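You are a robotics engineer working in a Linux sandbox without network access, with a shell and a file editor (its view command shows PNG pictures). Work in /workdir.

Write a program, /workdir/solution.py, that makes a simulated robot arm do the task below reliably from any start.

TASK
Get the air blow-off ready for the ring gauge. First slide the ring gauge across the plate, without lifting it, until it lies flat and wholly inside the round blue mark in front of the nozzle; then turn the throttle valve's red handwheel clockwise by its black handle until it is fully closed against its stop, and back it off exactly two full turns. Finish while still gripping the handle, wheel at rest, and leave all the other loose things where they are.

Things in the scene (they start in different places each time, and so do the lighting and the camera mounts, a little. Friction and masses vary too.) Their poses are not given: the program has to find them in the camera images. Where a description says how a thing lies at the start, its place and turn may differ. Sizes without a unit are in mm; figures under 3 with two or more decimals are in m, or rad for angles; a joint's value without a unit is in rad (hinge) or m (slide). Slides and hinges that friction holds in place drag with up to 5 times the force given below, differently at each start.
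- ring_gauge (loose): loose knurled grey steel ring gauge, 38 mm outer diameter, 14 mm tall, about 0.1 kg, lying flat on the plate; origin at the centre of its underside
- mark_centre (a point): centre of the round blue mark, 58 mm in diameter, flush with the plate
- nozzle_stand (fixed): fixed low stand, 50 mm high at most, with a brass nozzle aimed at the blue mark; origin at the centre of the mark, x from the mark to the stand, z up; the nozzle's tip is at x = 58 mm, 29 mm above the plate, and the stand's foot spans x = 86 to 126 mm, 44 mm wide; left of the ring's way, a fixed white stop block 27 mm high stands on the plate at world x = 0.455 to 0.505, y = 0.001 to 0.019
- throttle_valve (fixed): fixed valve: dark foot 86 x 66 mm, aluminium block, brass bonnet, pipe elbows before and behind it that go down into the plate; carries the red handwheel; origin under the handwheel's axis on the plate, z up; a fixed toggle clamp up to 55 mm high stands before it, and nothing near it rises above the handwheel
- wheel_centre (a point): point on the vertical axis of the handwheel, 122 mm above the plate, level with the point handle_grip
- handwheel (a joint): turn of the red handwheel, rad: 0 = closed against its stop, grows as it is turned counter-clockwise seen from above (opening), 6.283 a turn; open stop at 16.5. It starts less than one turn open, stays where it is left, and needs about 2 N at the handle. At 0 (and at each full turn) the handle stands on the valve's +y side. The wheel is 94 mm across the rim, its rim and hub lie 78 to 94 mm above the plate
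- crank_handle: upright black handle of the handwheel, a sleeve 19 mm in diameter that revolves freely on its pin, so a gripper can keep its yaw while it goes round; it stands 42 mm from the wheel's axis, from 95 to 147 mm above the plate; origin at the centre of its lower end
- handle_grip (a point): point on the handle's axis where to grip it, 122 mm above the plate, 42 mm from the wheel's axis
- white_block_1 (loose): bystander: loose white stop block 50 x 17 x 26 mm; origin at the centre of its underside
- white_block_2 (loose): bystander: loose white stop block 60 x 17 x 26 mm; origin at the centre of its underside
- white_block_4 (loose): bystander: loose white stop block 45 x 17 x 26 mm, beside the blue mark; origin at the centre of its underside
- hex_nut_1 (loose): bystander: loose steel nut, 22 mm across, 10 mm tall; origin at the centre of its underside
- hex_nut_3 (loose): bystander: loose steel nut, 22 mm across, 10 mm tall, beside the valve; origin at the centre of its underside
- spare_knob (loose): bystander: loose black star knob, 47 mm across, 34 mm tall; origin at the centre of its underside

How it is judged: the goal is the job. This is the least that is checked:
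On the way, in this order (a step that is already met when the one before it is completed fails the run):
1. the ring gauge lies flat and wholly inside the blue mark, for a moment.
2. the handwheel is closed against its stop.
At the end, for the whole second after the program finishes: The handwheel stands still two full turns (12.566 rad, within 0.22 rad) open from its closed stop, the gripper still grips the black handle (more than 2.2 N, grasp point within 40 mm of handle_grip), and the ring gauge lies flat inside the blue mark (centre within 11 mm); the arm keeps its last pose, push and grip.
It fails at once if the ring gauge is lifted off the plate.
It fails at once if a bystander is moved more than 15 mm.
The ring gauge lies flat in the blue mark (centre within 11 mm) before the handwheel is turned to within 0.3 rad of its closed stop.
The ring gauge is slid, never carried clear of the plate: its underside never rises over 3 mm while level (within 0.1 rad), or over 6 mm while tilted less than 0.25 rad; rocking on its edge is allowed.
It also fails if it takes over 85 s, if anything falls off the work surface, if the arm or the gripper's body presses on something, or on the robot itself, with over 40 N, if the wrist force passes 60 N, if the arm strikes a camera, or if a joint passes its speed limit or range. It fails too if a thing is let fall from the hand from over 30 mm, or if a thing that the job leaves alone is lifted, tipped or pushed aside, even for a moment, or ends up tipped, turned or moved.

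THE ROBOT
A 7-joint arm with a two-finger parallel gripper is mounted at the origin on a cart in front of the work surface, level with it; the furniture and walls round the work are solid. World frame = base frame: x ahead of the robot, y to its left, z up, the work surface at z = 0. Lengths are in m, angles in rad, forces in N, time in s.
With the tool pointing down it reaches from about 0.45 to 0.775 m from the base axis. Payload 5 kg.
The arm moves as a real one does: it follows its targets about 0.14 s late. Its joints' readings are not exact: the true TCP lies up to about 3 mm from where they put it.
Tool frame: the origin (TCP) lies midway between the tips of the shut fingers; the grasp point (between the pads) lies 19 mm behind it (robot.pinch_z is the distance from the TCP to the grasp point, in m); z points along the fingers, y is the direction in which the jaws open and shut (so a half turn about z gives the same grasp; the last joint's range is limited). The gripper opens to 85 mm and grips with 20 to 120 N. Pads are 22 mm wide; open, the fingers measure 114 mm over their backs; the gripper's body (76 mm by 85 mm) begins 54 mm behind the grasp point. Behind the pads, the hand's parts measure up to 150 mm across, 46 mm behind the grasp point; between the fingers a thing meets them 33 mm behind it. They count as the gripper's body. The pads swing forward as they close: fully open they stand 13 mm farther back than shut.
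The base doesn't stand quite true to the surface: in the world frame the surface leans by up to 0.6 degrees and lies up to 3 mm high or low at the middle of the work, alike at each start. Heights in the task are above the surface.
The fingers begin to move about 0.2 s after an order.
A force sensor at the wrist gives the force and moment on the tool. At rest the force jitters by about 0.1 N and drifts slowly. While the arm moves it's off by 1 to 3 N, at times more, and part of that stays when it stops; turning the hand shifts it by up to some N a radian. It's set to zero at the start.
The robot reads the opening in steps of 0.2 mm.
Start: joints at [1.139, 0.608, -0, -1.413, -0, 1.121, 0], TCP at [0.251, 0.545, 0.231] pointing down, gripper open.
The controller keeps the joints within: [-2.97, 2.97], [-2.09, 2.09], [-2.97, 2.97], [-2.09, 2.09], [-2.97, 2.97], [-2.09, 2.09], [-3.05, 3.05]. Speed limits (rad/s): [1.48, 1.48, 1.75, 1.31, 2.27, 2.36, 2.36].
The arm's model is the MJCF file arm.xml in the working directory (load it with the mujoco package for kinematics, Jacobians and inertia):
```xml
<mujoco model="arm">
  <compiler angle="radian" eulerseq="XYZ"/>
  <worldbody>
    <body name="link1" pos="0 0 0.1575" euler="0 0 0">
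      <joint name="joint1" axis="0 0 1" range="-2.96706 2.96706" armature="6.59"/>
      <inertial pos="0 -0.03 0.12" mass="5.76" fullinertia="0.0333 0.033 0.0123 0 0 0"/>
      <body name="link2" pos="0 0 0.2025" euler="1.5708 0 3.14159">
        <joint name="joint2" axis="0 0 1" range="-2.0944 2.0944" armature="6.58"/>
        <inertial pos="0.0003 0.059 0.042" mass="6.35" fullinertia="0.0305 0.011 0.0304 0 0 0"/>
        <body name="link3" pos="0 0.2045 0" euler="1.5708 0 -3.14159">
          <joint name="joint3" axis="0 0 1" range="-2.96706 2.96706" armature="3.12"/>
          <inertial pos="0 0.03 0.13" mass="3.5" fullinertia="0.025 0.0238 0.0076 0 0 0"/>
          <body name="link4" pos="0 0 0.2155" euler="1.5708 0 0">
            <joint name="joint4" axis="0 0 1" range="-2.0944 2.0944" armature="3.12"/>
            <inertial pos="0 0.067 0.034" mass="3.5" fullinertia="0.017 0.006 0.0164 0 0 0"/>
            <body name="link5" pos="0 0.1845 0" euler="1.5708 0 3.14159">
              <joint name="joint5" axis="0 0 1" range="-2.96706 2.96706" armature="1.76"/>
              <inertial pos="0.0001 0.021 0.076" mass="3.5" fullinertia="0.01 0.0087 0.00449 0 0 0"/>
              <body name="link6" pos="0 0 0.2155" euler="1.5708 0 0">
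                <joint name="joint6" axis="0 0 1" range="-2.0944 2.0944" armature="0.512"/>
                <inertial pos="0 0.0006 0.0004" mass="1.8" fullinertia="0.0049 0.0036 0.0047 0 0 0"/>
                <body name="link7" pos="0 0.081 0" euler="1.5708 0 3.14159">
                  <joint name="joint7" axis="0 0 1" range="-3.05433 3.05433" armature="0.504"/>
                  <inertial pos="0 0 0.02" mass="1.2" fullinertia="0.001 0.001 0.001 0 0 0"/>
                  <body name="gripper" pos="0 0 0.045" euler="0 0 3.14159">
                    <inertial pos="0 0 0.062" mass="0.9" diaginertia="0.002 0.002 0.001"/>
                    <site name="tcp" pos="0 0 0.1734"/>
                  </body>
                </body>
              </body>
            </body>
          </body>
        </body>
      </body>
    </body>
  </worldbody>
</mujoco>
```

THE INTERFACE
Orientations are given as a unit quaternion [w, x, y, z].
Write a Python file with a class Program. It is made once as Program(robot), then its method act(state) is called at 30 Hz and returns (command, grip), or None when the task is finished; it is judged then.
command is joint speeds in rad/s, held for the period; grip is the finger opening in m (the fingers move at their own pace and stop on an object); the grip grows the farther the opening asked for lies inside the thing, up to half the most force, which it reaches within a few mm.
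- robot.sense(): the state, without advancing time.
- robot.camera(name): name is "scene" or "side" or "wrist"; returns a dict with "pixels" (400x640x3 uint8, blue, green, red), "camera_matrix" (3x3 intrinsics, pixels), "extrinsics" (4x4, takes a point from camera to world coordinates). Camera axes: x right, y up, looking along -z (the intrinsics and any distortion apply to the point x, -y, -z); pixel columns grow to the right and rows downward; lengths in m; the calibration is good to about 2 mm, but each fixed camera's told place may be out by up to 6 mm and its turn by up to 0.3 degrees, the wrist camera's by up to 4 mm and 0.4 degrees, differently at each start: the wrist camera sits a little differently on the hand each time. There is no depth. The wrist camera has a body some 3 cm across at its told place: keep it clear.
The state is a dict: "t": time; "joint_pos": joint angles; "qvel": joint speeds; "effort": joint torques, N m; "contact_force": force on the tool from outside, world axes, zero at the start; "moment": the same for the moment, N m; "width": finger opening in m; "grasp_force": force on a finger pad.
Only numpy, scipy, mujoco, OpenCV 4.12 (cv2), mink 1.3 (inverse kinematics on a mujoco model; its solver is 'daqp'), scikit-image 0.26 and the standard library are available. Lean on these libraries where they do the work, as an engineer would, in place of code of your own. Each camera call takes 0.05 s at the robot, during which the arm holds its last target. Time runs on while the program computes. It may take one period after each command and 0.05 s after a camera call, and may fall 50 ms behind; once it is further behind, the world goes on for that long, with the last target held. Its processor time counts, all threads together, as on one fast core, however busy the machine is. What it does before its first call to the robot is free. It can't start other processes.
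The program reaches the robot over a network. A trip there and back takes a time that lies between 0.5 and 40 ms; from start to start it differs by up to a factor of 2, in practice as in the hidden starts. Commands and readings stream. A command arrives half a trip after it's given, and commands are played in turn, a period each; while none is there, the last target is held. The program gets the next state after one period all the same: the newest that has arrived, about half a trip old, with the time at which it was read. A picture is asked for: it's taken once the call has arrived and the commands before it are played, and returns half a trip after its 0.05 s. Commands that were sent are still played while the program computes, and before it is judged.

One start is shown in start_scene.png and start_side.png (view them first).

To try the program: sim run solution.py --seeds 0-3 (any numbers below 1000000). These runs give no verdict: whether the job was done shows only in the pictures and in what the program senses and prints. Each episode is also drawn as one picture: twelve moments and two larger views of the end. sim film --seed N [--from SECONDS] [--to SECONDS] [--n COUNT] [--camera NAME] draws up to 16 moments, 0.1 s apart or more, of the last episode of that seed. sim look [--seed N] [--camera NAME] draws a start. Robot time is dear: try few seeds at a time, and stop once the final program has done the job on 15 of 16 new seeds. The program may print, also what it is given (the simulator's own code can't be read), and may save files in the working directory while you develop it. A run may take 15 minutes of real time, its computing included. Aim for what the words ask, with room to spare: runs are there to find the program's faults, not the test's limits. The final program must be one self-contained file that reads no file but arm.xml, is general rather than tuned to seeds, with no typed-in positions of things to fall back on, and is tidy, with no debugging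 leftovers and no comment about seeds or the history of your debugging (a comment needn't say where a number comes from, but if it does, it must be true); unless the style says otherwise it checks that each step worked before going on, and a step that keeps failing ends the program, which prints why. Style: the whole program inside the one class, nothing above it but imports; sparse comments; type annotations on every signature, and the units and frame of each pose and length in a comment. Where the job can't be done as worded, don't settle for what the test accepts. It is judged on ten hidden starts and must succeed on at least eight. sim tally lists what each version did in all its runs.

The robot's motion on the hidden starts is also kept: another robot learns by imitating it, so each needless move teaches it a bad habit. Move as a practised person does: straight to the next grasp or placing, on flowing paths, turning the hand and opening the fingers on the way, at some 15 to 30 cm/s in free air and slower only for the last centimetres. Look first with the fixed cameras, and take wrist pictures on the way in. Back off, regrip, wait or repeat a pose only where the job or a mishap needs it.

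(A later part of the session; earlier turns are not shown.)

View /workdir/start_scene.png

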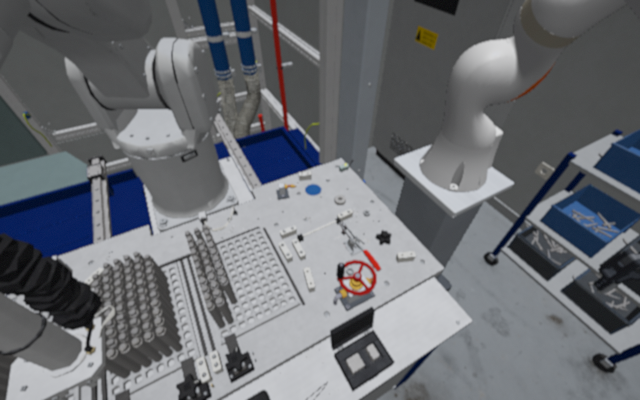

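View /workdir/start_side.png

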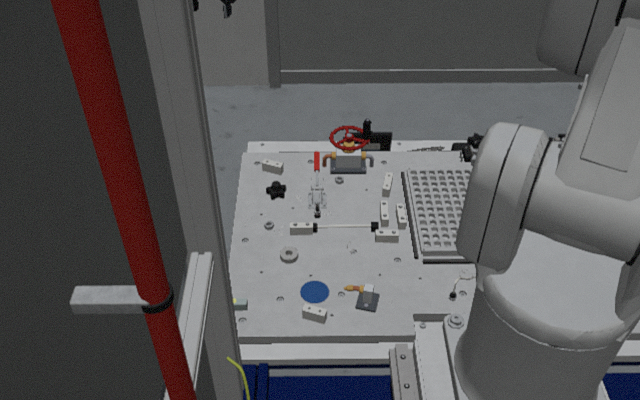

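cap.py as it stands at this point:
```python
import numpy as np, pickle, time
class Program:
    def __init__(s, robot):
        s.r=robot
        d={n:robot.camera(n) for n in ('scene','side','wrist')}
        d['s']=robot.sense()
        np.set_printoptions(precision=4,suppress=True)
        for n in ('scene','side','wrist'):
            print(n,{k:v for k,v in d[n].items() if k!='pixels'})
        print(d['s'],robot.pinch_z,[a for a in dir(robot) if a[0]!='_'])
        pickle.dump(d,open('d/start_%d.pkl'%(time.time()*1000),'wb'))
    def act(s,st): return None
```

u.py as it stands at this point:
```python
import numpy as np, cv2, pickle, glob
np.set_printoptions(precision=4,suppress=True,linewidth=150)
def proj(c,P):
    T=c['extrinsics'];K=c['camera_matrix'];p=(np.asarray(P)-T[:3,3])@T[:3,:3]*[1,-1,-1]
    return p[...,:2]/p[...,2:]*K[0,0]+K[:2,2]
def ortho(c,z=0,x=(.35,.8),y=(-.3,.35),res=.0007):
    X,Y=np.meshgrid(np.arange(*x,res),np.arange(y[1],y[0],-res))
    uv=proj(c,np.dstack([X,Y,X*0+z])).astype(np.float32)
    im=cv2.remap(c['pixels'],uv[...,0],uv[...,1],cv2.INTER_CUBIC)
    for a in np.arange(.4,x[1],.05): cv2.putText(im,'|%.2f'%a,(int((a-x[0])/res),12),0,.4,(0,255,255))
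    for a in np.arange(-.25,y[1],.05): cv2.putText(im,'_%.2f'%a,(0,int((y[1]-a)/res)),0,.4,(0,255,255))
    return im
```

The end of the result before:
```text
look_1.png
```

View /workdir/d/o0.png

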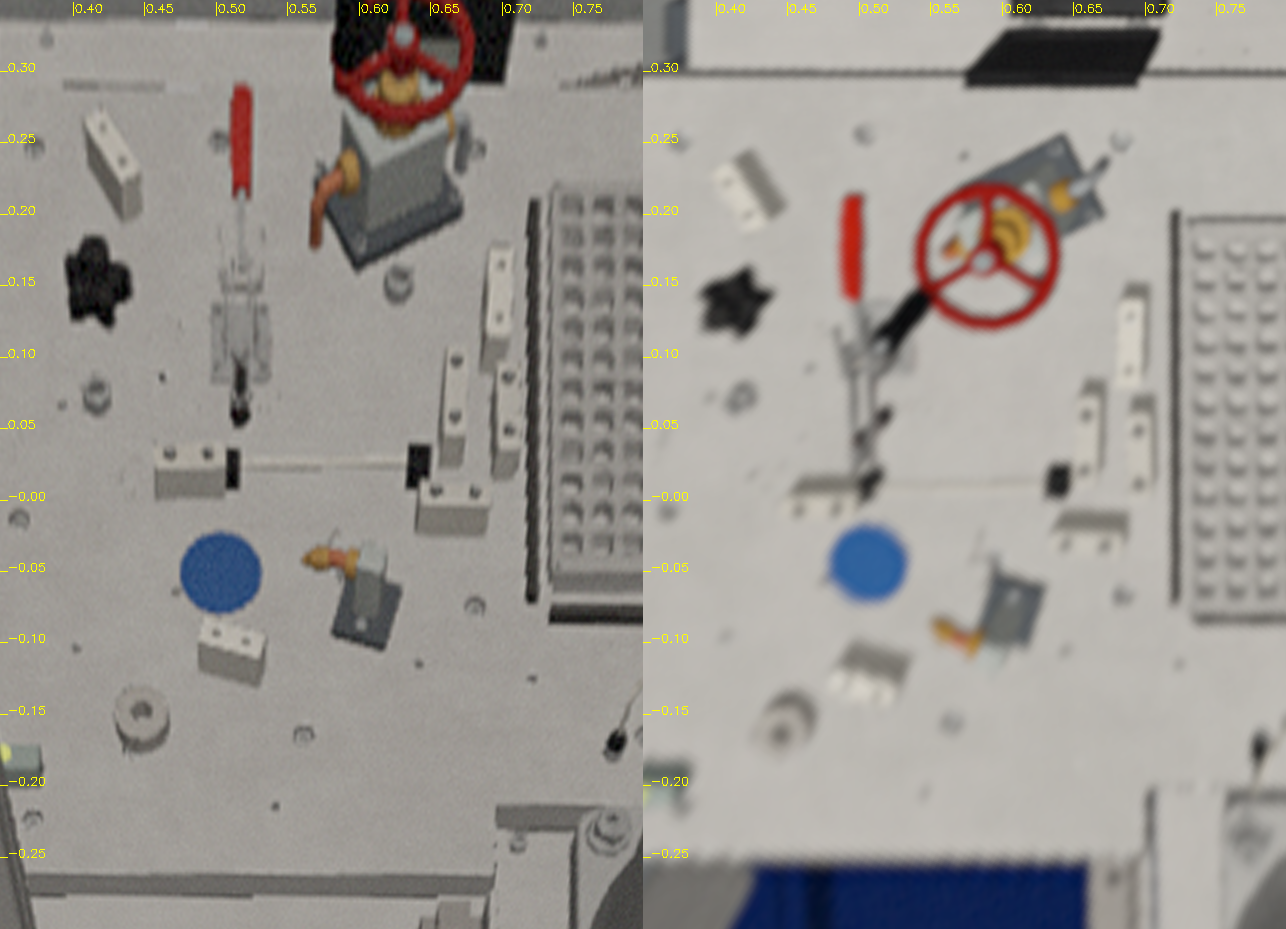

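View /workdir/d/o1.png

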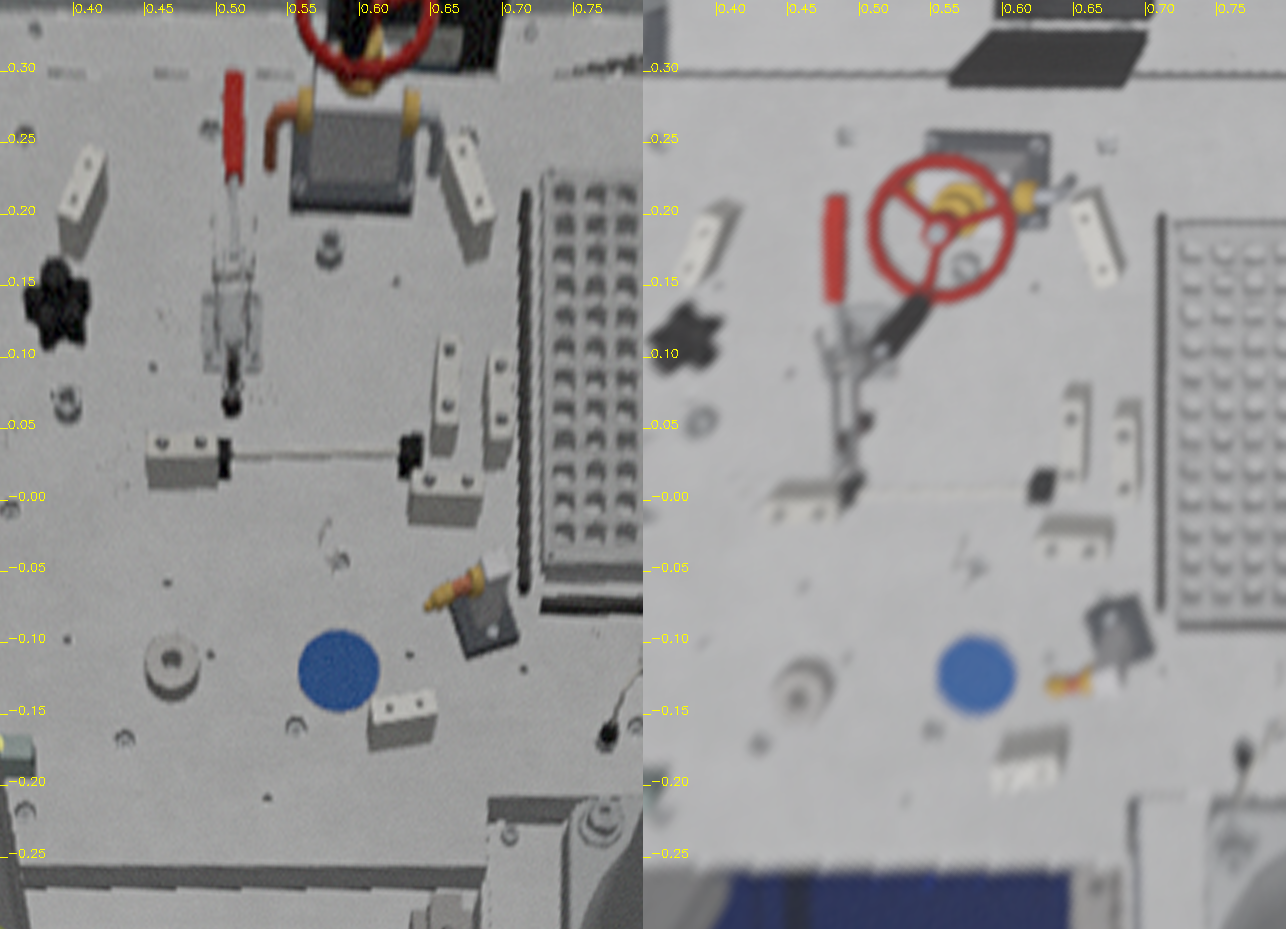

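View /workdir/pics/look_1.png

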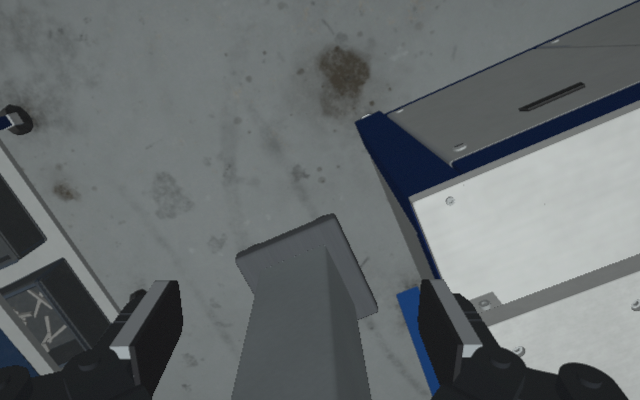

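```bash
cd /workdir; sed -i '/print(/d;/for n in .*:$/d' cap.py; sim run cap.py --seeds 2-15 | tail -1; python -c "
from u import *
L=[];M=[]
for i,f in enumerate(sorted(glob.glob('d/start*'))):
    d=pickle.load(open(f,'rb'))
    L.append(ortho(d['side'],0,(.36,.76),(-.28,.06),.001))
    M.append(np.hstack([ortho(d[n],0.088,(.5,.72),(.05,.35),.0011) for n in ('side','scene')]))
cv2.imwrite('d/a.png',np.vstack([np.hstack(L[i:i+4]) for i in range(0,16,4)]))
cv2.imwrite('d/b.png',np.vstack([np.hstack(M[i:i+4]) for i in range(0,16,4)]))
"
```

View /workdir/d/a.png

View /workdir/d/b.png

```text
14 run
```

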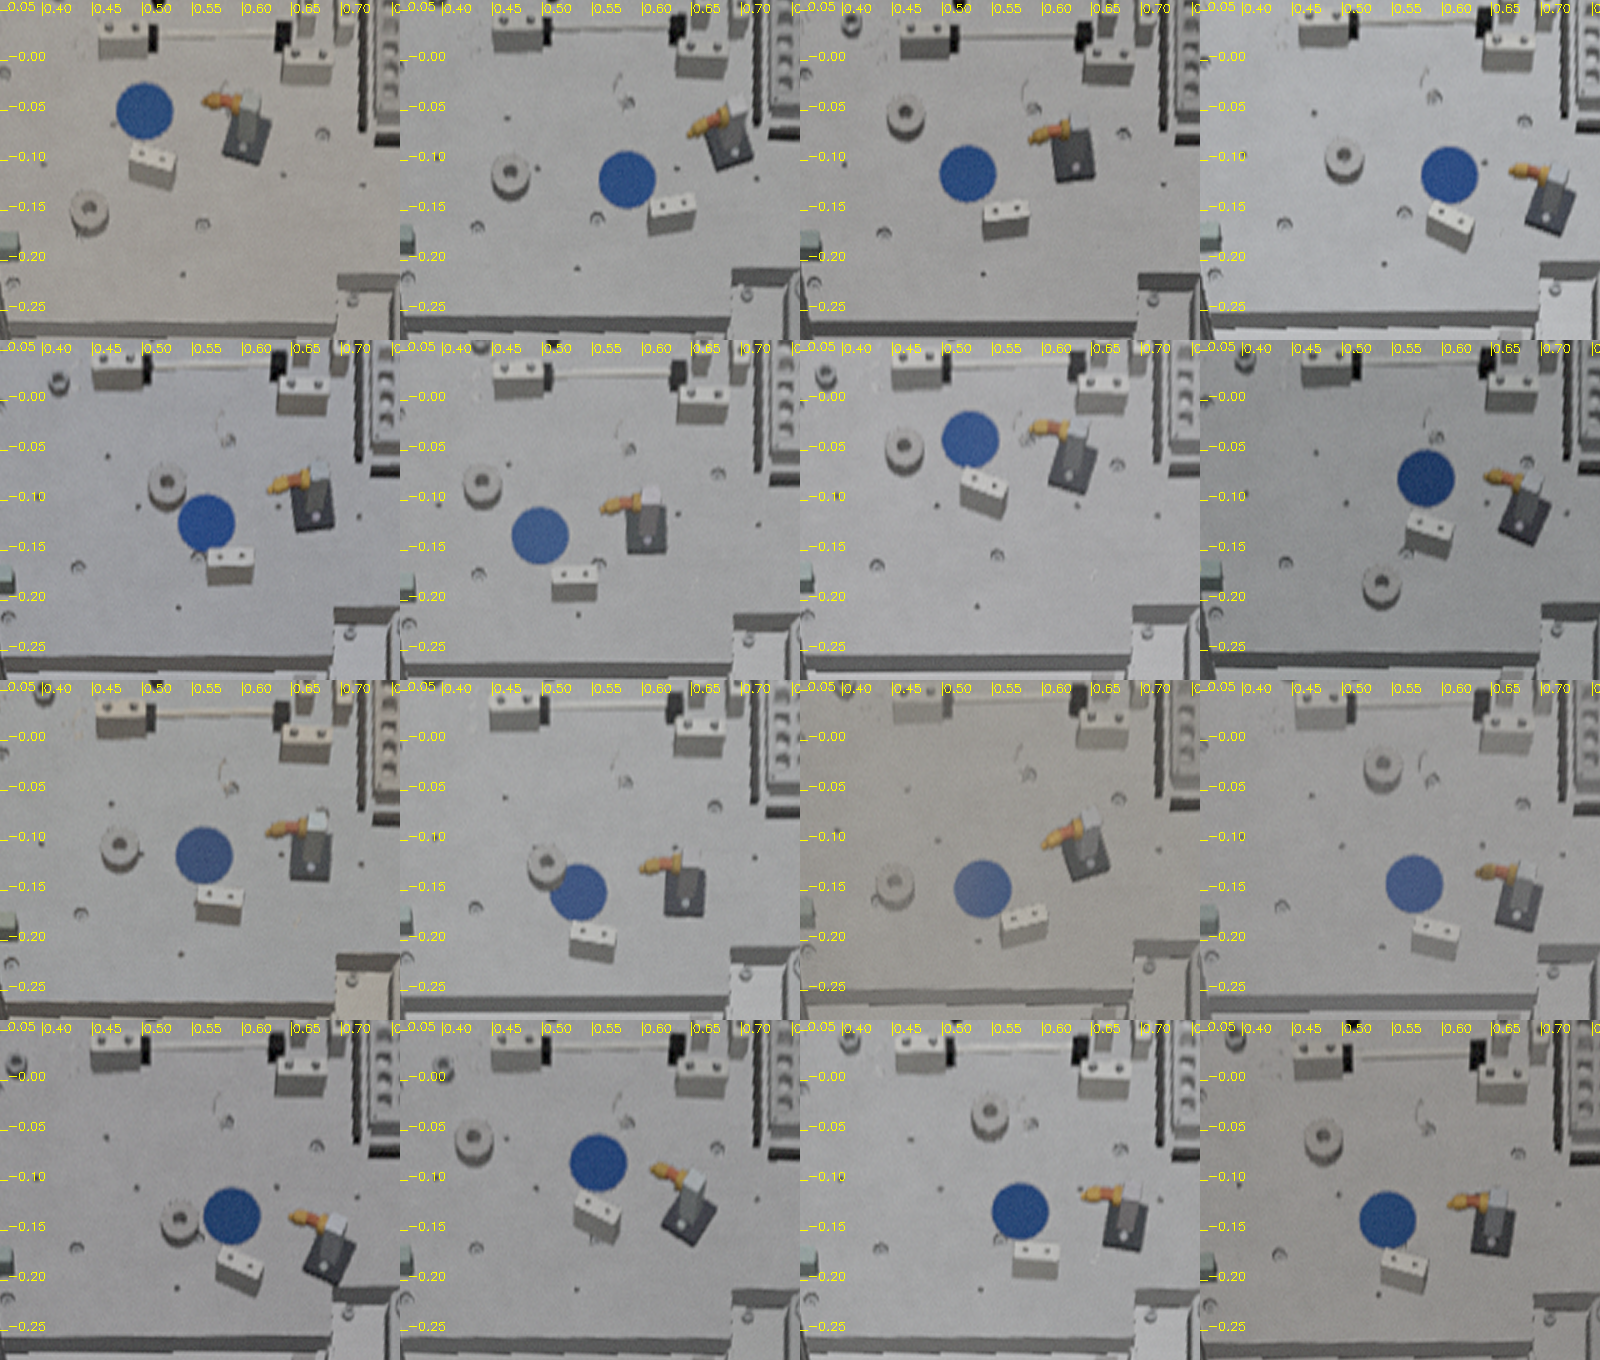

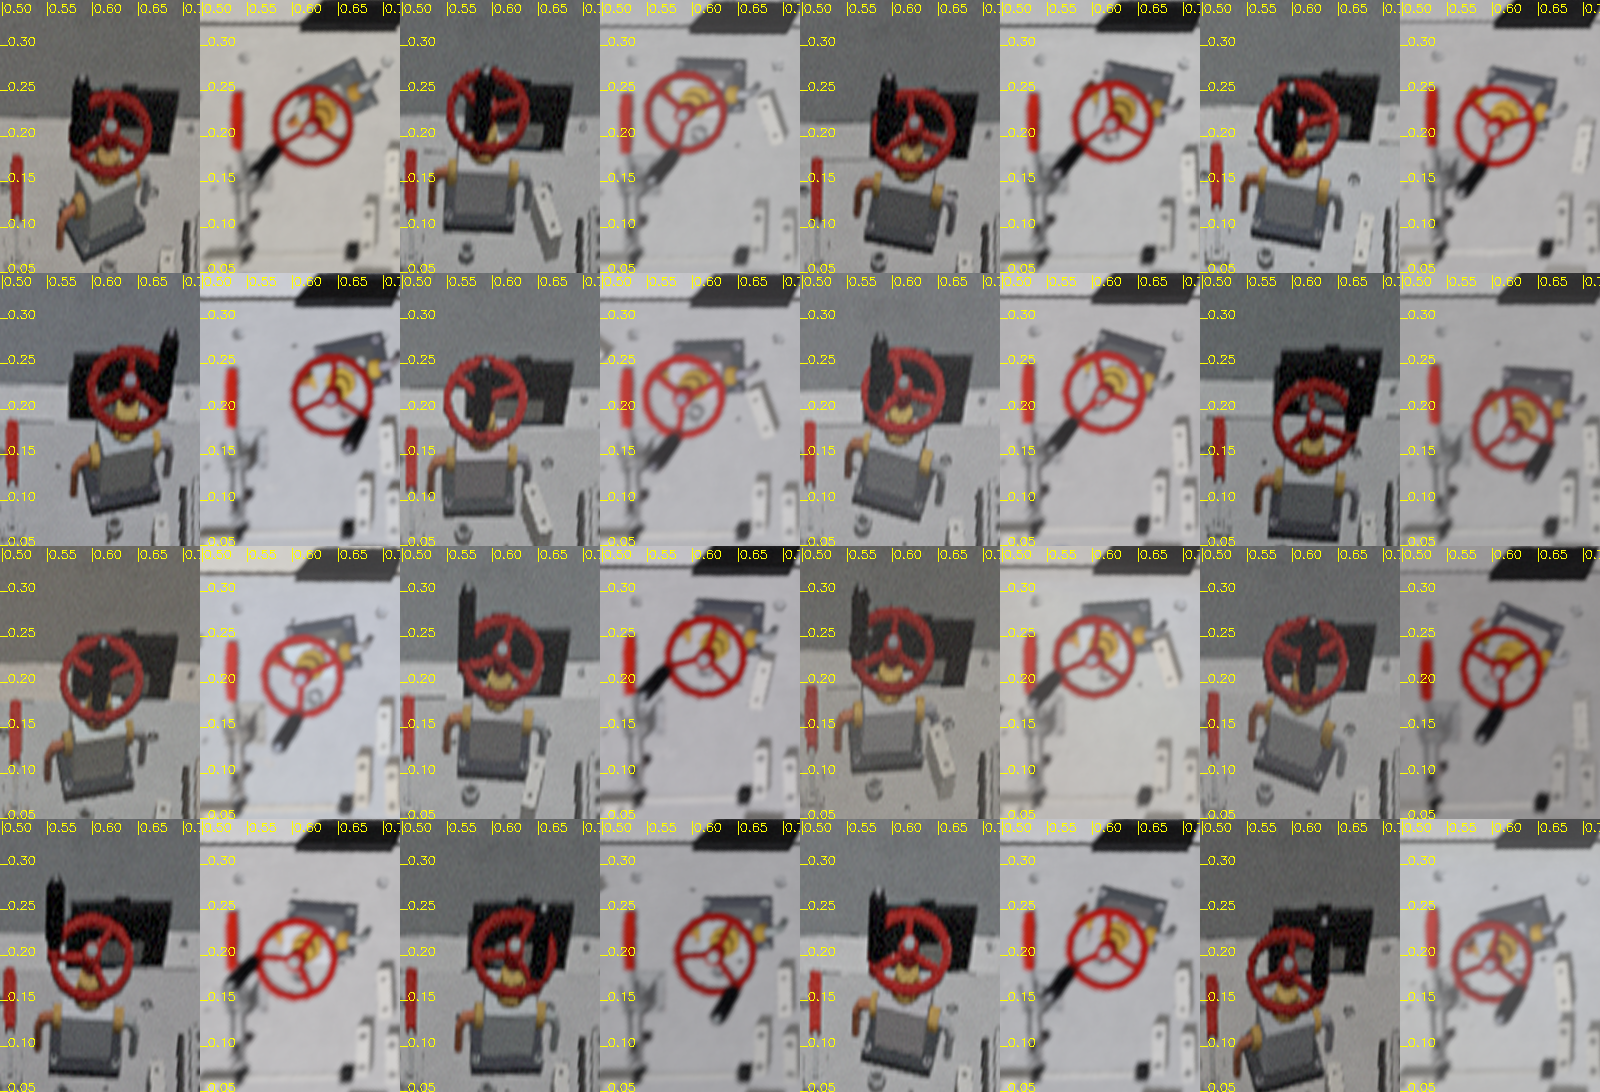

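```bash
cd /workdir; cat > v.py <<'E'
from u import *
import time
class V:
    def view(s,shot):
        T=shot['extrinsics']; R=np.diag([1,-1,-1])@T[:3,:3].T
        b,g,r=cv2.split(cv2.GaussianBlur(shot['pixels'].astype(np.float32),(0,0),0.8))
        tot=b+g+r+30
        return dict(P=(shot['camera_matrix']@np.c_[R,-R@T[:3,3]]).astype(np.float32),eye=T[:3,3],grey=np.log(tot),
           blue=np.maximum(b-r,0)/tot,red=np.maximum(r-2*g+b,0)*(r>b)/tot,brass=np.maximum(np.minimum(r,g)-b,0)/tot)
    def project(s,v,p):
        h=p.astype(np.float32)@v['P'][:,:3].T+v['P'][:,3]
        return h[...,:2]/h[...,2:]
    def sample(s,im,uv):
        return cv2.remap(im,uv,None,cv2.INTER_LINEAR)
    def circle(s,r,z,n=24):
        a=np.arange(n)*2*np.pi/n
        return np.c_[r*np.cos(a),r*np.sin(a),np.full(n,z),-np.sin(a),np.cos(a),np.zeros(n)]
E
python -c "
from u import *
F=sorted(glob.glob('d/start*'));L=[]
for i in (0,7,10):
    d=pickle.load(open(F[i],'rb'));r=[]
    for n,p,w in (('side',(.6,.21,.06),50),('scene',(.6,.21,.06),40),('side',(.54,-.13,0),70)):
        u,v=proj(d[n],p).astype(int);r.append(cv2.resize(d[n]['pixels'][v-w:v+w,u-w:u+w],(450,450),interpolation=cv2.INTER_CUBIC))
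    L.append(np.hstack(r))
cv2.imwrite('d/a.png',np.vstack(L))
d=pickle.load(open(F[0],'rb'))
cv2.imwrite('d/b.png',np.hstack([d['side']['pixels'],d['scene']['pixels']]))
"
```

View /workdir/d/a.png

View /workdir/d/b.png

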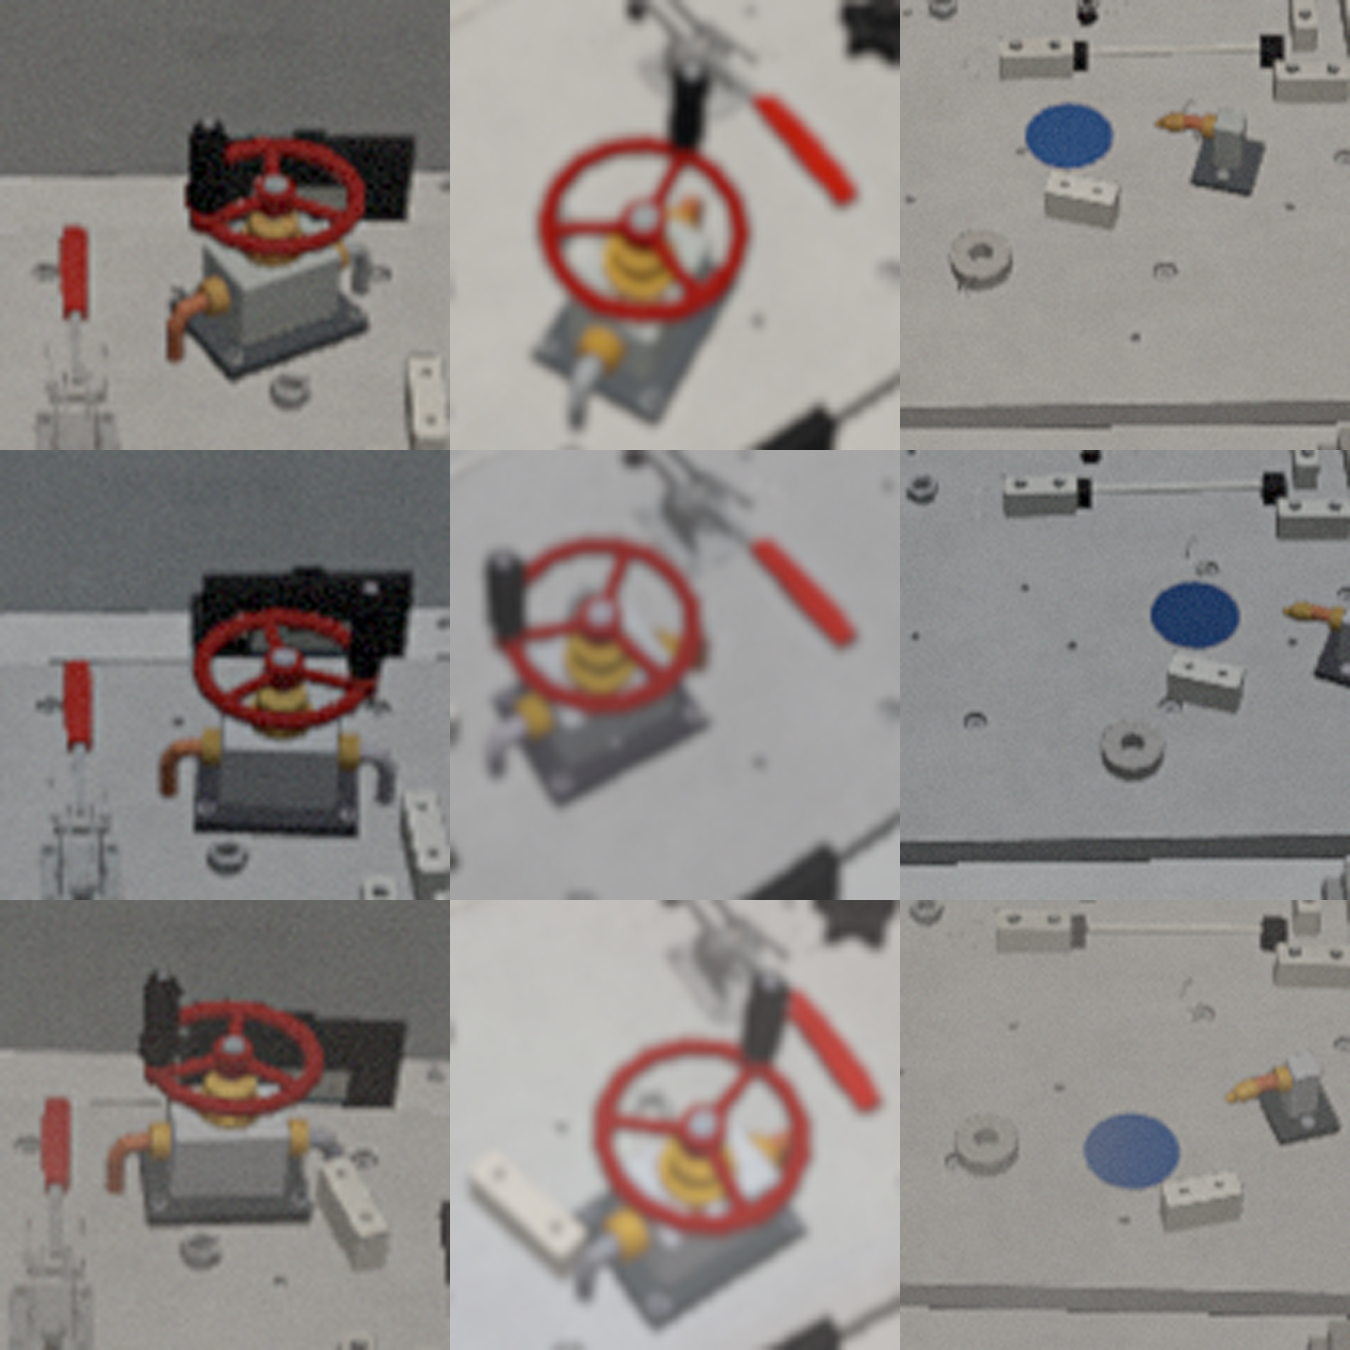

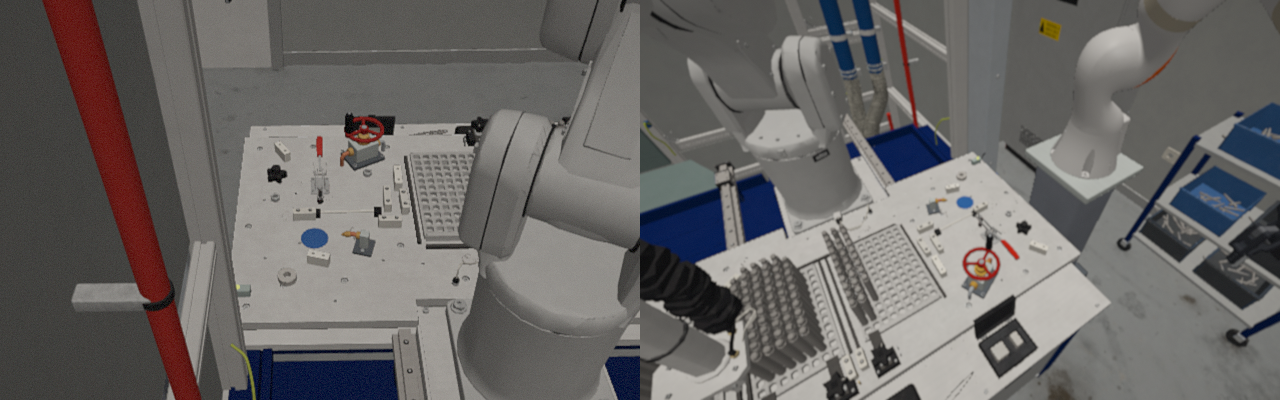

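```bash
cd /workdir; cat > vis.txt <<'E'
    # ---- vision ----
    # An outline is an (n, 6) array of edge points (m, from the thing's origin on the plate,
    # world axes) and their unit tangents. `eye` is the camera's place in the same frame.

    def _look(self, name: str) -> dict:
        shot = self.robot.camera(name)
        pose = shot["extrinsics"]  # camera to world, m
        turn = np.diag([1, -1, -1]) @ pose[:3, :3].T
        blue, green, red = cv2.split(cv2.GaussianBlur(shot["pixels"].astype(np.float32), (0, 0), 0.8))
        total = blue + green + red + 60
        view = {"eye": pose[:3, 3].copy(), "lens": shot["camera_matrix"] @ turn, "light": np.log(total)}
        for key, image, faint in (("grey", view["light"], 0.015),
                                  ("blue", np.maximum(blue - red, 0) / total, 0.02),
                                  ("red", np.maximum(red - np.maximum(green, 2 * green - blue), 0) / total, 0.03)):
            du, dv = cv2.Sobel(image, -1, 1, 0, scale=0.125), cv2.Sobel(image, -1, 0, 1, scale=0.125)
            size = cv2.magnitude(du, dv) + faint
            view[key] = cv2.merge([du / size, dv / size])
        return view

    @staticmethod
    def _project(view: dict, points: np.ndarray) -> np.ndarray:
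        # points: world, m; result: pixels
        rays = (points - view["eye"]) @ view["lens"].T
        return (rays[..., :2] / rays[..., 2:]).astype(np.float32)

    @staticmethod
    def _unit(angle: float | np.ndarray) -> np.ndarray:
        return np.stack([np.cos(angle), np.sin(angle)], axis=-1)

    @classmethod
    def _arc(cls, radius: float, z: float, angles: np.ndarray | None = None) -> np.ndarray:
        # radius, z: m
        angles = np.arange(24) * np.pi / 12 if angles is None else angles
        flat = np.zeros(len(angles))
        return np.c_[radius * cls._unit(angles), flat + z, cls._unit(angles + np.pi / 2), flat]

    @classmethod
    def _box(cls, size: tuple, eye: np.ndarray, yaw: float, top: bool = True) -> np.ndarray:
        # size: length, width, height in m
        rows = []
        for side in range(4):
            out, along = cls._unit(yaw + side * np.pi / 2), cls._unit(yaw + (side + 1) * np.pi / 2)
            depth, length = size[side % 2] / 2, size[1 - side % 2]
            heights = [size[2]] * top + [0.0] * bool(out @ eye[:2] > depth + 0.1 * eye[2])
            for offset in np.linspace(-0.42, 0.42, round(length / 0.005)) * length:
                rows += [[*(depth * out + offset * along), z, *along, 0.0] for z in heights]
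        return np.array(rows)

    def _outline(self, thing: str, eye: np.ndarray, yaw: float) -> np.ndarray:
        facing = np.arctan2(eye[1], eye[0])
        if thing == "mark":
            return self._arc(self.MARK_RADIUS, 0.0)
        if thing == "ring":
            return np.r_[self._arc(self.RING_RADIUS, self.RING_HEIGHT),
                         self._arc(self.BORE_RADIUS, self.RING_HEIGHT)[::2],
                         self._arc(self.RING_RADIUS, 0.0, facing + np.linspace(-1.3, 1.3, 12))]
        if thing == "block":
            return self._box(self.BLOCK_SIZE, eye, yaw)
        if thing == "stand":
            return self._box((0.040, 0.044, 0.003), eye, yaw) + [*(0.106 * self._unit(yaw)), 0, 0, 0, 0]
        if thing == "valve":
            return self._box((0.086, 0.066, 0.0), eye, yaw, top=False)
        if thing == "wheel":
            return np.r_[self._arc(0.047, self.RIM_HEIGHT), self._arc(0.037, self.RIM_HEIGHT)]

    def _fit(self, views: list, thing: str, near: np.ndarray, span: float, step: float,
             yaws: Iterable = (0.0,)) -> tuple[np.ndarray, float, float]:
        """Best place (world xy, m), yaw (rad) and score of an outline within `span` m of `near`."""
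        ticks = np.arange(-span, span + step / 2, step)
        places = near + np.stack(np.meshgrid(ticks, ticks), axis=-1).reshape(-1, 2)
        channel = {"mark": "blue", "wheel": "red"}.get(thing, "grey")
        best = (near, 0.0, -np.inf)
        for yaw in yaws:
            scores = np.zeros(len(places))
            for view in views:
                outline = self._outline(thing, view["eye"] - [*near, 0], yaw)
                points = outline[:, :3] + [*near, 0]
                along = self._project(view, points + 1e-3 * outline[:, 3:]) - self._project(view, points)
                cos, sin = (along / np.linalg.norm(along, axis=1, keepdims=True)).T
                u, v, w = (np.float32(view["lens"][:, :2] @ (places - near).T)[:, :, None]
                           + np.float32(view["lens"] @ (points - view["eye"]).T)[:, None, :])
                du, dv = cv2.split(cv2.remap(view[channel], u / w, v / w, cv2.INTER_LINEAR))
                scores += (np.abs(du * sin - dv * cos) - np.abs(du * cos + dv * sin)).mean(axis=1) / len(views)
            if scores.max() > best[2]:
                best = (places[scores.argmax()], float(yaw), float(scores.max()))
        return best

    def _find(self, views: list, thing: str, near: np.ndarray, span: float, step: float,
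              yaws: Iterable | None = None) -> tuple[np.ndarray, float]:
        """Coarse, then fine fit: world xy in m and yaw in rad."""
        place, yaw, _ = self._fit(views, thing, near, span, step, (0.0,) if yaws is None else yaws)
        fine = (0.0,) if yaws is None else yaw + np.linspace(-0.1, 0.1, 11)
        place, yaw, score = self._fit(views, thing, place, step, step / 5, fine)
        self.log.append((thing,round(score,2)))#DBG
        if score < self.MIN_SCORE:
            raise RuntimeError(f"cannot find the {thing} in the pictures")
        return place, yaw

    def _agree(self, views: list, thing: str) -> tuple[np.ndarray, list]:
        """Mean place (world xy, m) of a thing within reach, and the views shifted to agree on it."""
        places = [self._find([view], thing, np.array([0.62, 0.0]), 0.35, 0.004)[0] for view in views]
        mean = np.mean(places, axis=0)
        if np.linalg.norm(places[0] - places[1]) > 0.04:
            raise RuntimeError(f"the fixed cameras disagree about the {thing}")
        return mean, [{**view, "eye": view["eye"] + [*(mean - place), 0]} for view, place in zip(views, places)]

    def _survey(self) -> None:
        # places: world xy, m; yaws and angles: about world z from +x, rad
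        fixed = [self._look("side"), self._look("scene")]
        half_turn = np.arange(-np.pi / 2, np.pi / 2, np.pi / 16)
        self.mark, views = self._agree(fixed, "mark")
        self.ring, _ = self._find(views, "ring", self.mark, 0.18, 0.003)
        self.block, self.block_yaw = self._find(views, "block", self.mark, 0.084, 0.003, half_turn)
        _, self.stand_yaw = self._find(views, "stand", self.mark, 0.0, 0.001, np.arange(-2, 2, 0.04))
        self.wheel, views = self._agree(fixed, "wheel")
        self.shut_angle = self._find(views, "valve", self.wheel, 0.003, 0.003, half_turn)[1] + np.pi / 2
        self.handle_angle = self._darkest_angle(views)

    def _darkest_angle(self, views: list) -> float:
        angles = np.arange(0, 2 * np.pi, 0.02)
        body = np.concatenate([self._arc(0.007, z)[::4, :3] for z in np.linspace(0.102, 0.138, 6)])  # m
        points = np.c_[self.wheel + self.CRANK * self._unit(angles), 0 * angles][:, None] + body
        light = [cv2.remap(view["light"], self._project(view, points), None, cv2.INTER_LINEAR) for view in views]
        return float(angles[np.max(light, axis=0).mean(axis=1).argmin()])
E
cat > tv.py <<'E'
from u import *
import time
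from typing import Iterable
exec('''class V:
    MARK_RADIUS=.029;RING_RADIUS=.019;RING_HEIGHT=.014;BORE_RADIUS=.008;BLOCK_SIZE=(.045,.017,.026);RIM_HEIGHT=.083;CRANK=.042;MIN_SCORE=0
'''+open('vis.txt').read())
cv2.setNumThreads(1)
class R:
    def camera(s,n): return s.d[n]
L=[]
for i,f in enumerate(sorted(glob.glob('d/start*'))):
    v=V();v.robot=R();d=v.robot.d=pickle.load(open(f,'rb'));v.log=[]
    t=time.process_time();v._survey()
    c,s=np.cos(v.stand_yaw),np.sin(v.stand_yaw);M=np.array([[c,s],[-s,c]])
    print(i,'%.2f'%(time.process_time()-t),[x[1] for x in v.log],M@(v.block-v.mark),'%.2f'%(v.block_yaw-v.stand_yaw),v.ring,v.wheel,'%.2f %.2f'%(v.shut_angle,(v.handle_angle-v.shut_angle)%6.283))
    fx=[v._look('side'),v._look('scene')]
    im=cv2.resize(d['side']['pixels'],None,fx=2,fy=2)
    for k,items in (('mark',[('mark',v.mark,0),('ring',v.ring,0),('block',v.block,v.block_yaw),('stand',v.mark,v.stand_yaw)]),('wheel',[('wheel',v.wheel,0),('valve',v.wheel,v.shut_angle-np.pi/2)])):
        w=v._agree(fx,k)[1][0]
        P=[v._outline(n,w['eye']-[*p,0],y)[:,:3]+[*p,0] for n,p,y in items]
        if k=='wheel':P.append(v._arc(.0095,.147)[:,:3]+[*(v.wheel+.042*v._unit(v.handle_angle)),0])
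        for q in v._project(w,np.concatenate(P)): cv2.circle(im,tuple(int(round(a*2+.5)) for a in q),1,(0,255,0),-1)
    a,b=(proj(d['side'],(.57,0,0))*2).astype(int);L.append(im[b-250:b+170,a-170:a+170])
cv2.imwrite('d/a.png',np.vstack([np.hstack(L[i:i+4]) for i in range(0,16,4)]))
E
OPENBLAS_NUM_THREADS=1 python tv.py
```

View /workdir/d/a.png

```text
0 0.28 [0.75, 0.71, 0.53, 0.57, 0.75, 0.47, 0.67, 0.76] [ 0.0247 -0.0622] -0.02 [ 0.452  -0.1548] [0.622  0.2088] 2.04 1.60
1 0.23 [0.77, 0.7, 0.57, 0.59, 0.7, 0.59, 0.59, 0.84] [ 0.0261 -0.0567] -0.16 [ 0.4678 -0.1248] [0.594  0.2296] 1.53 2.99
2 0.24 [0.76, 0.73, 0.6, 0.56, 0.76, 0.5, 0.64, 0.86] [ 0.03   -0.0616] -0.00 [ 0.4646 -0.0622] [0.6224 0.2132] 1.37 2.39
3 0.23 [0.76, 0.71, 0.55, 0.56, 0.73, 0.52, 0.69, 0.86] [ 0.0195 -0.0587] -0.09 [ 0.502  -0.1052] [0.6052 0.2144] 1.37 3.03
4 0.24 [0.73, 0.73, 0.55, 0.58, 0.77, 0.47, 0.59, 0.79] [ 0.0155 -0.0569] -0.12 [ 0.5274 -0.0982] [0.6432 0.2204] 1.79 3.95
5 0.23 [0.72, 0.71, 0.56, 0.56, 0.75, 0.6, 0.61, 0.83] [ 0.0312 -0.0594] -0.00 [ 0.4398 -0.0938] [0.5916 0.2148] 1.59 2.97
6 0.23 [0.73, 0.71, 0.59, 0.58, 0.73, 0.5, 0.65, 0.84] [ 0.0311 -0.0601] -0.05 [ 0.4636 -0.06  ] [0.6124 0.2216] 1.29 2.61
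7 0.24 [0.76, 0.65, 0.53, 0.55, 0.75, 0.51, 0.5, 0.84] [ 0.0275 -0.062 ] 0.09 [ 0.5402 -0.196 ] [0.6236 0.1836] 1.49 4.47
8 0.23 [0.69, 0.68, 0.56, 0.55, 0.74, 0.57, 0.59, 0.79] [ 0.0169 -0.0612] -0.08 [ 0.4796 -0.1162] [0.6112 0.208 ] 1.73 2.89
9 0.22 [0.58, 0.54, 0.46, 0.59, 0.76, 0.48, 0.67, 0.83] [ 0.015 -0.06 ] -0.10 [ 0.5076 -0.1324] [0.6128 0.2296] 1.49 1.91
10 0.24 [0.65, 0.69, 0.52, 0.55, 0.74, 0.45, 0.54, 0.8] [ 0.0231 -0.0574] -0.06 [ 0.4556 -0.1558] [0.6012 0.2336] 1.65 1.89
11 0.23 [0.7, 0.74, 0.46, 0.47, 0.69, 0.53, 0.69, 0.83] [ 0.0363 -0.0776] 0.04 [ 0.5394 -0.0412] [0.6128 0.2224] 1.20 3.52
12 0.23 [0.77, 0.71, 0.54, 0.61, 0.73, 0.55, 0.65, 0.84] [ 0.0321 -0.0586] 0.03 [ 0.54  -0.151] [0.6024 0.1988] 1.51 1.55
13 0.23 [0.77, 0.73, 0.58, 0.56, 0.72, 0.48, 0.61, 0.84] [ 0.033  -0.0572] 0.13 [ 0.4348 -0.0702] [0.6252 0.204 ] 1.57 3.77
14 0.25 [0.77, 0.71, 0.57, 0.57, 0.75, 0.47, 0.67, 0.84] [ 0.0228 -0.0583] 0.10 [ 0.5474 -0.044 ] [0.618  0.2072] 1.27 2.31
15 0.23 [0.74, 0.67, 0.59, 0.56, 0.74, 0.47, 0.48, 0.8] [ 0.0242 -0.0596] -0.10 [ 0.4852 -0.0642] [0.5976 0.1892] 1.83 3.89
```

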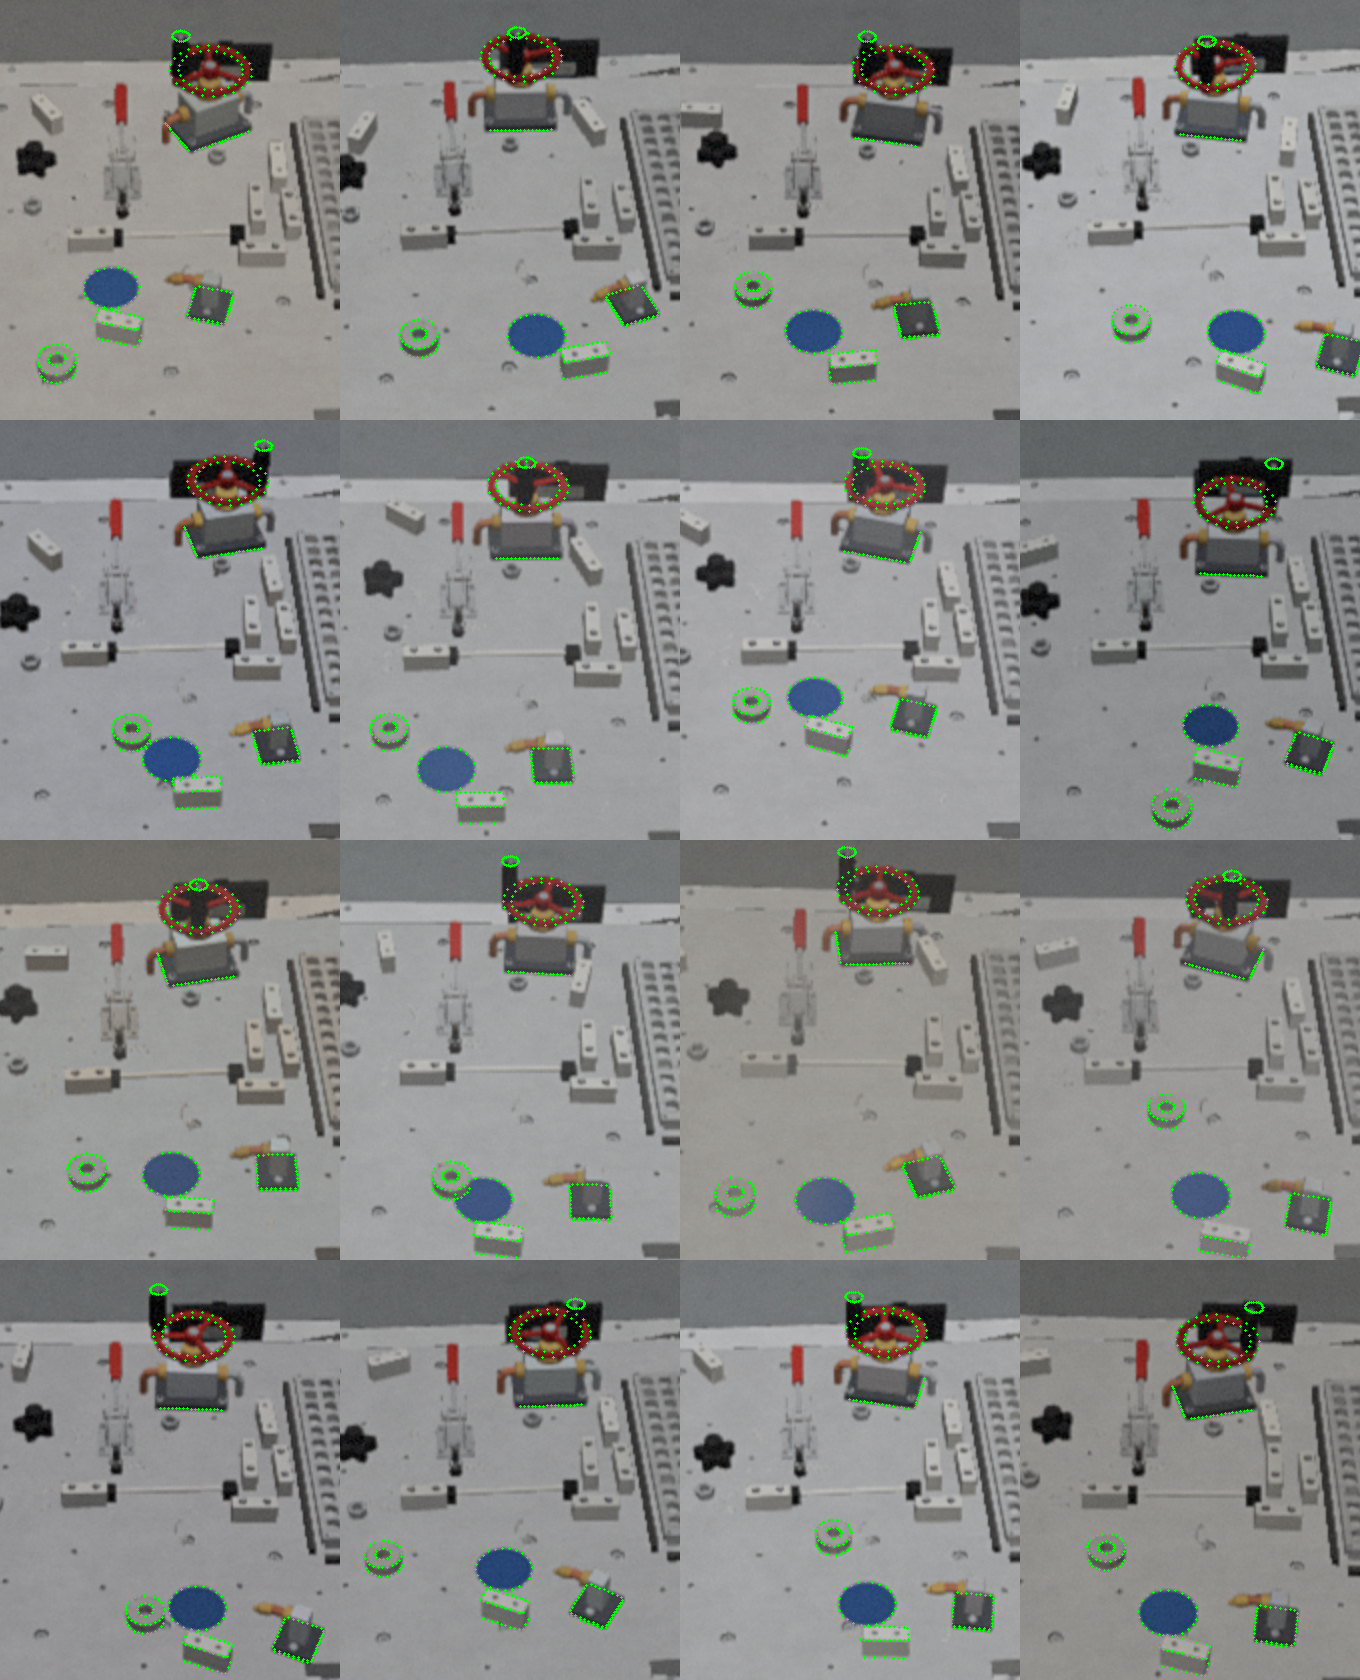

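```bash
cd /workdir; python - <<'E'
v=open('vis.txt').read()
v=v.replace('''        self.log.append((thing,round(score,2)))#DBG\n''','')
v=v.replace('''            return self._box(self.BLOCK_SIZE, eye, yaw)
''','''            corners = self._turned(np.array([[1, 1], [1, -1], [-1, 1], [-1, -1]]) * self.BLOCK_SIZE[:2] / 2, yaw)
            flanks = corners[np.argsort(corners @ self._unit(facing + np.pi / 2))[[0, -1]]]
            uprights = [[*corner, z, 0, 0, 1] for corner in flanks for z in np.linspace(0.004, 0.022, 6)]
            return np.r_[self._box(self.BLOCK_SIZE, eye, yaw), uprights]
''')
v=v.replace('''        if thing == "wheel":
            return np.r_[self._arc(0.047, self.RIM_HEIGHT), self._arc(0.037, self.RIM_HEIGHT)]
''','''        if thing == "wheel":
            return np.r_[self._arc(0.047, self.RIM_HEIGHT), self._arc(0.037, self.RIM_HEIGHT)]
        return np.array([[*self._turned(np.array([reach, side]), spoke), self.RIM_HEIGHT, *self._unit(spoke), 0]
                         for spoke in yaw + np.arange(3) * 2 * np.pi / 3
                         for reach in np.linspace(0.016, 0.032, 5) for side in (-0.0035, 0.0035)])
''').replace('"wheel": "red"}','"wheel": "red", "spokes": "red"}')
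v=v.replace('''    @classmethod
    def _arc''','''    @staticmethod
    def _turned(xy: np.ndarray, angle: float | np.ndarray) -> np.ndarray:
        cos, sin = np.cos(angle), np.sin(angle)
        return np.stack([cos * xy[..., 0] - sin * xy[..., 1], sin * xy[..., 0] + cos * xy[..., 1]], axis=-1)

    @classmethod
    def _arc''')
v=v.replace('''        self.block, self.block_yaw = self._find(views, "block", self.mark, 0.084, 0.003, half_turn)
        _, self.stand_yaw = self._find(views, "stand", self.mark, 0.0, 0.001, np.arange(-2, 2, 0.04))
''','''        _, stand_yaw = self._find(views, "stand", self.mark, 0.0, 0.001, np.arange(-2, 2, 0.04))
        beside = [self.mark + side * self._unit(stand_yaw + np.pi / 2) for side in (-0.06, 0.06)]
        blocks = [self._fit(views, "block", near, 0.05, 0.002, half_turn) for near in beside]
        self.dbg=blocks,stand_yaw
''').replace('0.015),','0.01),')
open('vis.txt','w').write(v)
E
cat > tv2.py <<'E'
exec(open('tv.py').read().split('L=[]')[0])
for i,f in enumerate(sorted(glob.glob('d/start*'))):
    v=V();v.robot=R();d=v.robot.d=pickle.load(open(f,'rb'));v._survey()
    B,y=v.dbg
    vs=v._agree([v._look('side'),v._look('scene')],'mark')[1]
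    rs=[v._fit(vs,'ring',v.mark+[a,b],.018,.003) for a in np.arange(-.162,.17,.036) for b in np.arange(-.162,.17,.036)]
    print(i,[(v._turned(p-v.mark,-y).round(3),round(a-y,2),round(s,2)) for p,a,s in B],'ring %.2f next %.2f'%(max(r[2] for r in rs),max(r[2] for r in rs if np.linalg.norm(r[0]-v.ring)>.01)))
d=pickle.load(open(sorted(glob.glob('d/start*'))[0],'rb'))
from scipy.optimize import least_squares as ls
for a,b in (((462,235),(205,130)),((490,125),(185,45))):
    r=ls(lambda p:np.r_[proj(d['side'],p)-a,proj(d['scene'],p)-b],[.7,-.3,.3]);print(r.x,r.fun)
E
python tv2.py
```

```text
0 [(array([ 0.026, -0.063]), -0.11, 0.49), (array([-0.034,  0.048]), 0.28, 0.31)] ring 0.55 next 0.29
1 [(array([ 0.027, -0.056]), -0.12, 0.55), (array([0.009, 0.011]), -0.52, 0.27)] ring 0.59 next 0.27
2 [(array([ 0.03 , -0.062]), 0.08, 0.51), (array([-0.031,  0.104]), -0.12, 0.28)] ring 0.60 next 0.29
3 [(array([ 0.021, -0.059]), -0.05, 0.48), (array([0.023, 0.121]), 0.34, 0.35)] ring 0.58 next 0.29
4 [(array([ 0.017, -0.056]), -0.12, 0.55), (array([0.004, 0.011]), -0.12, 0.29)] ring 0.54 next 0.29
5 [(array([ 0.032, -0.059]), -0.02, 0.51), (array([0.007, 0.012]), -0.22, 0.25)] ring 0.58 next 0.29
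6 [(array([ 0.032, -0.061]), -0.09, 0.54), (array([-0.009,  0.047]), 0.3, 0.28)] ring 0.61 next 0.31
7 [(array([ 0.027, -0.062]), 0.01, 0.47), (array([-0.002,  0.014]), 0.4, 0.27)] ring 0.56 next 0.30
8 [(array([ 0.016, -0.061]), -0.16, 0.51), (array([0.006, 0.012]), 0.04, 0.26)] ring 0.59 next 0.29
9 [(array([ 0.016, -0.059]), -0.16, 0.51), (array([-0.027,  0.029]), -0.35, 0.25)] ring 0.47 next 0.31
10 [(array([ 0.024, -0.057]), -0.1, 0.53), (array([0.007, 0.014]), -0.3, 0.24)] ring 0.55 next 0.29
11 [(array([ 0.035, -0.06 ]), 0.04, 0.45), (array([0.001, 0.015]), 0.24, 0.26)] ring 0.48 next 0.29
12 [(array([ 0.032, -0.059]), 0.03, 0.56), (array([0.012, 0.12 ]), 0.42, 0.28)] ring 0.52 next 0.30
13 [(array([ 0.034, -0.058]), 0.17, 0.52), (array([-0.001,  0.017]), 0.56, 0.25)] ring 0.59 next 0.36
14 [(array([ 0.024, -0.058]), 0.16, 0.5), (array([0.002, 0.012]), 0.16, 0.25)] ring 0.61 next 0.30
15 [(array([ 0.024, -0.059]), -0.06, 0.5), (array([0.003, 0.012]), -0.06, 0.29)] ring 0.62 next 0.31
[ 0.7468 -0.2675  0.2371] [ 2.6631  0.1244  4.4467 -0.8686]
[ 0.7461 -0.2662  0.4571] [-2.1543  0.012  -3.3639  0.5422]
```

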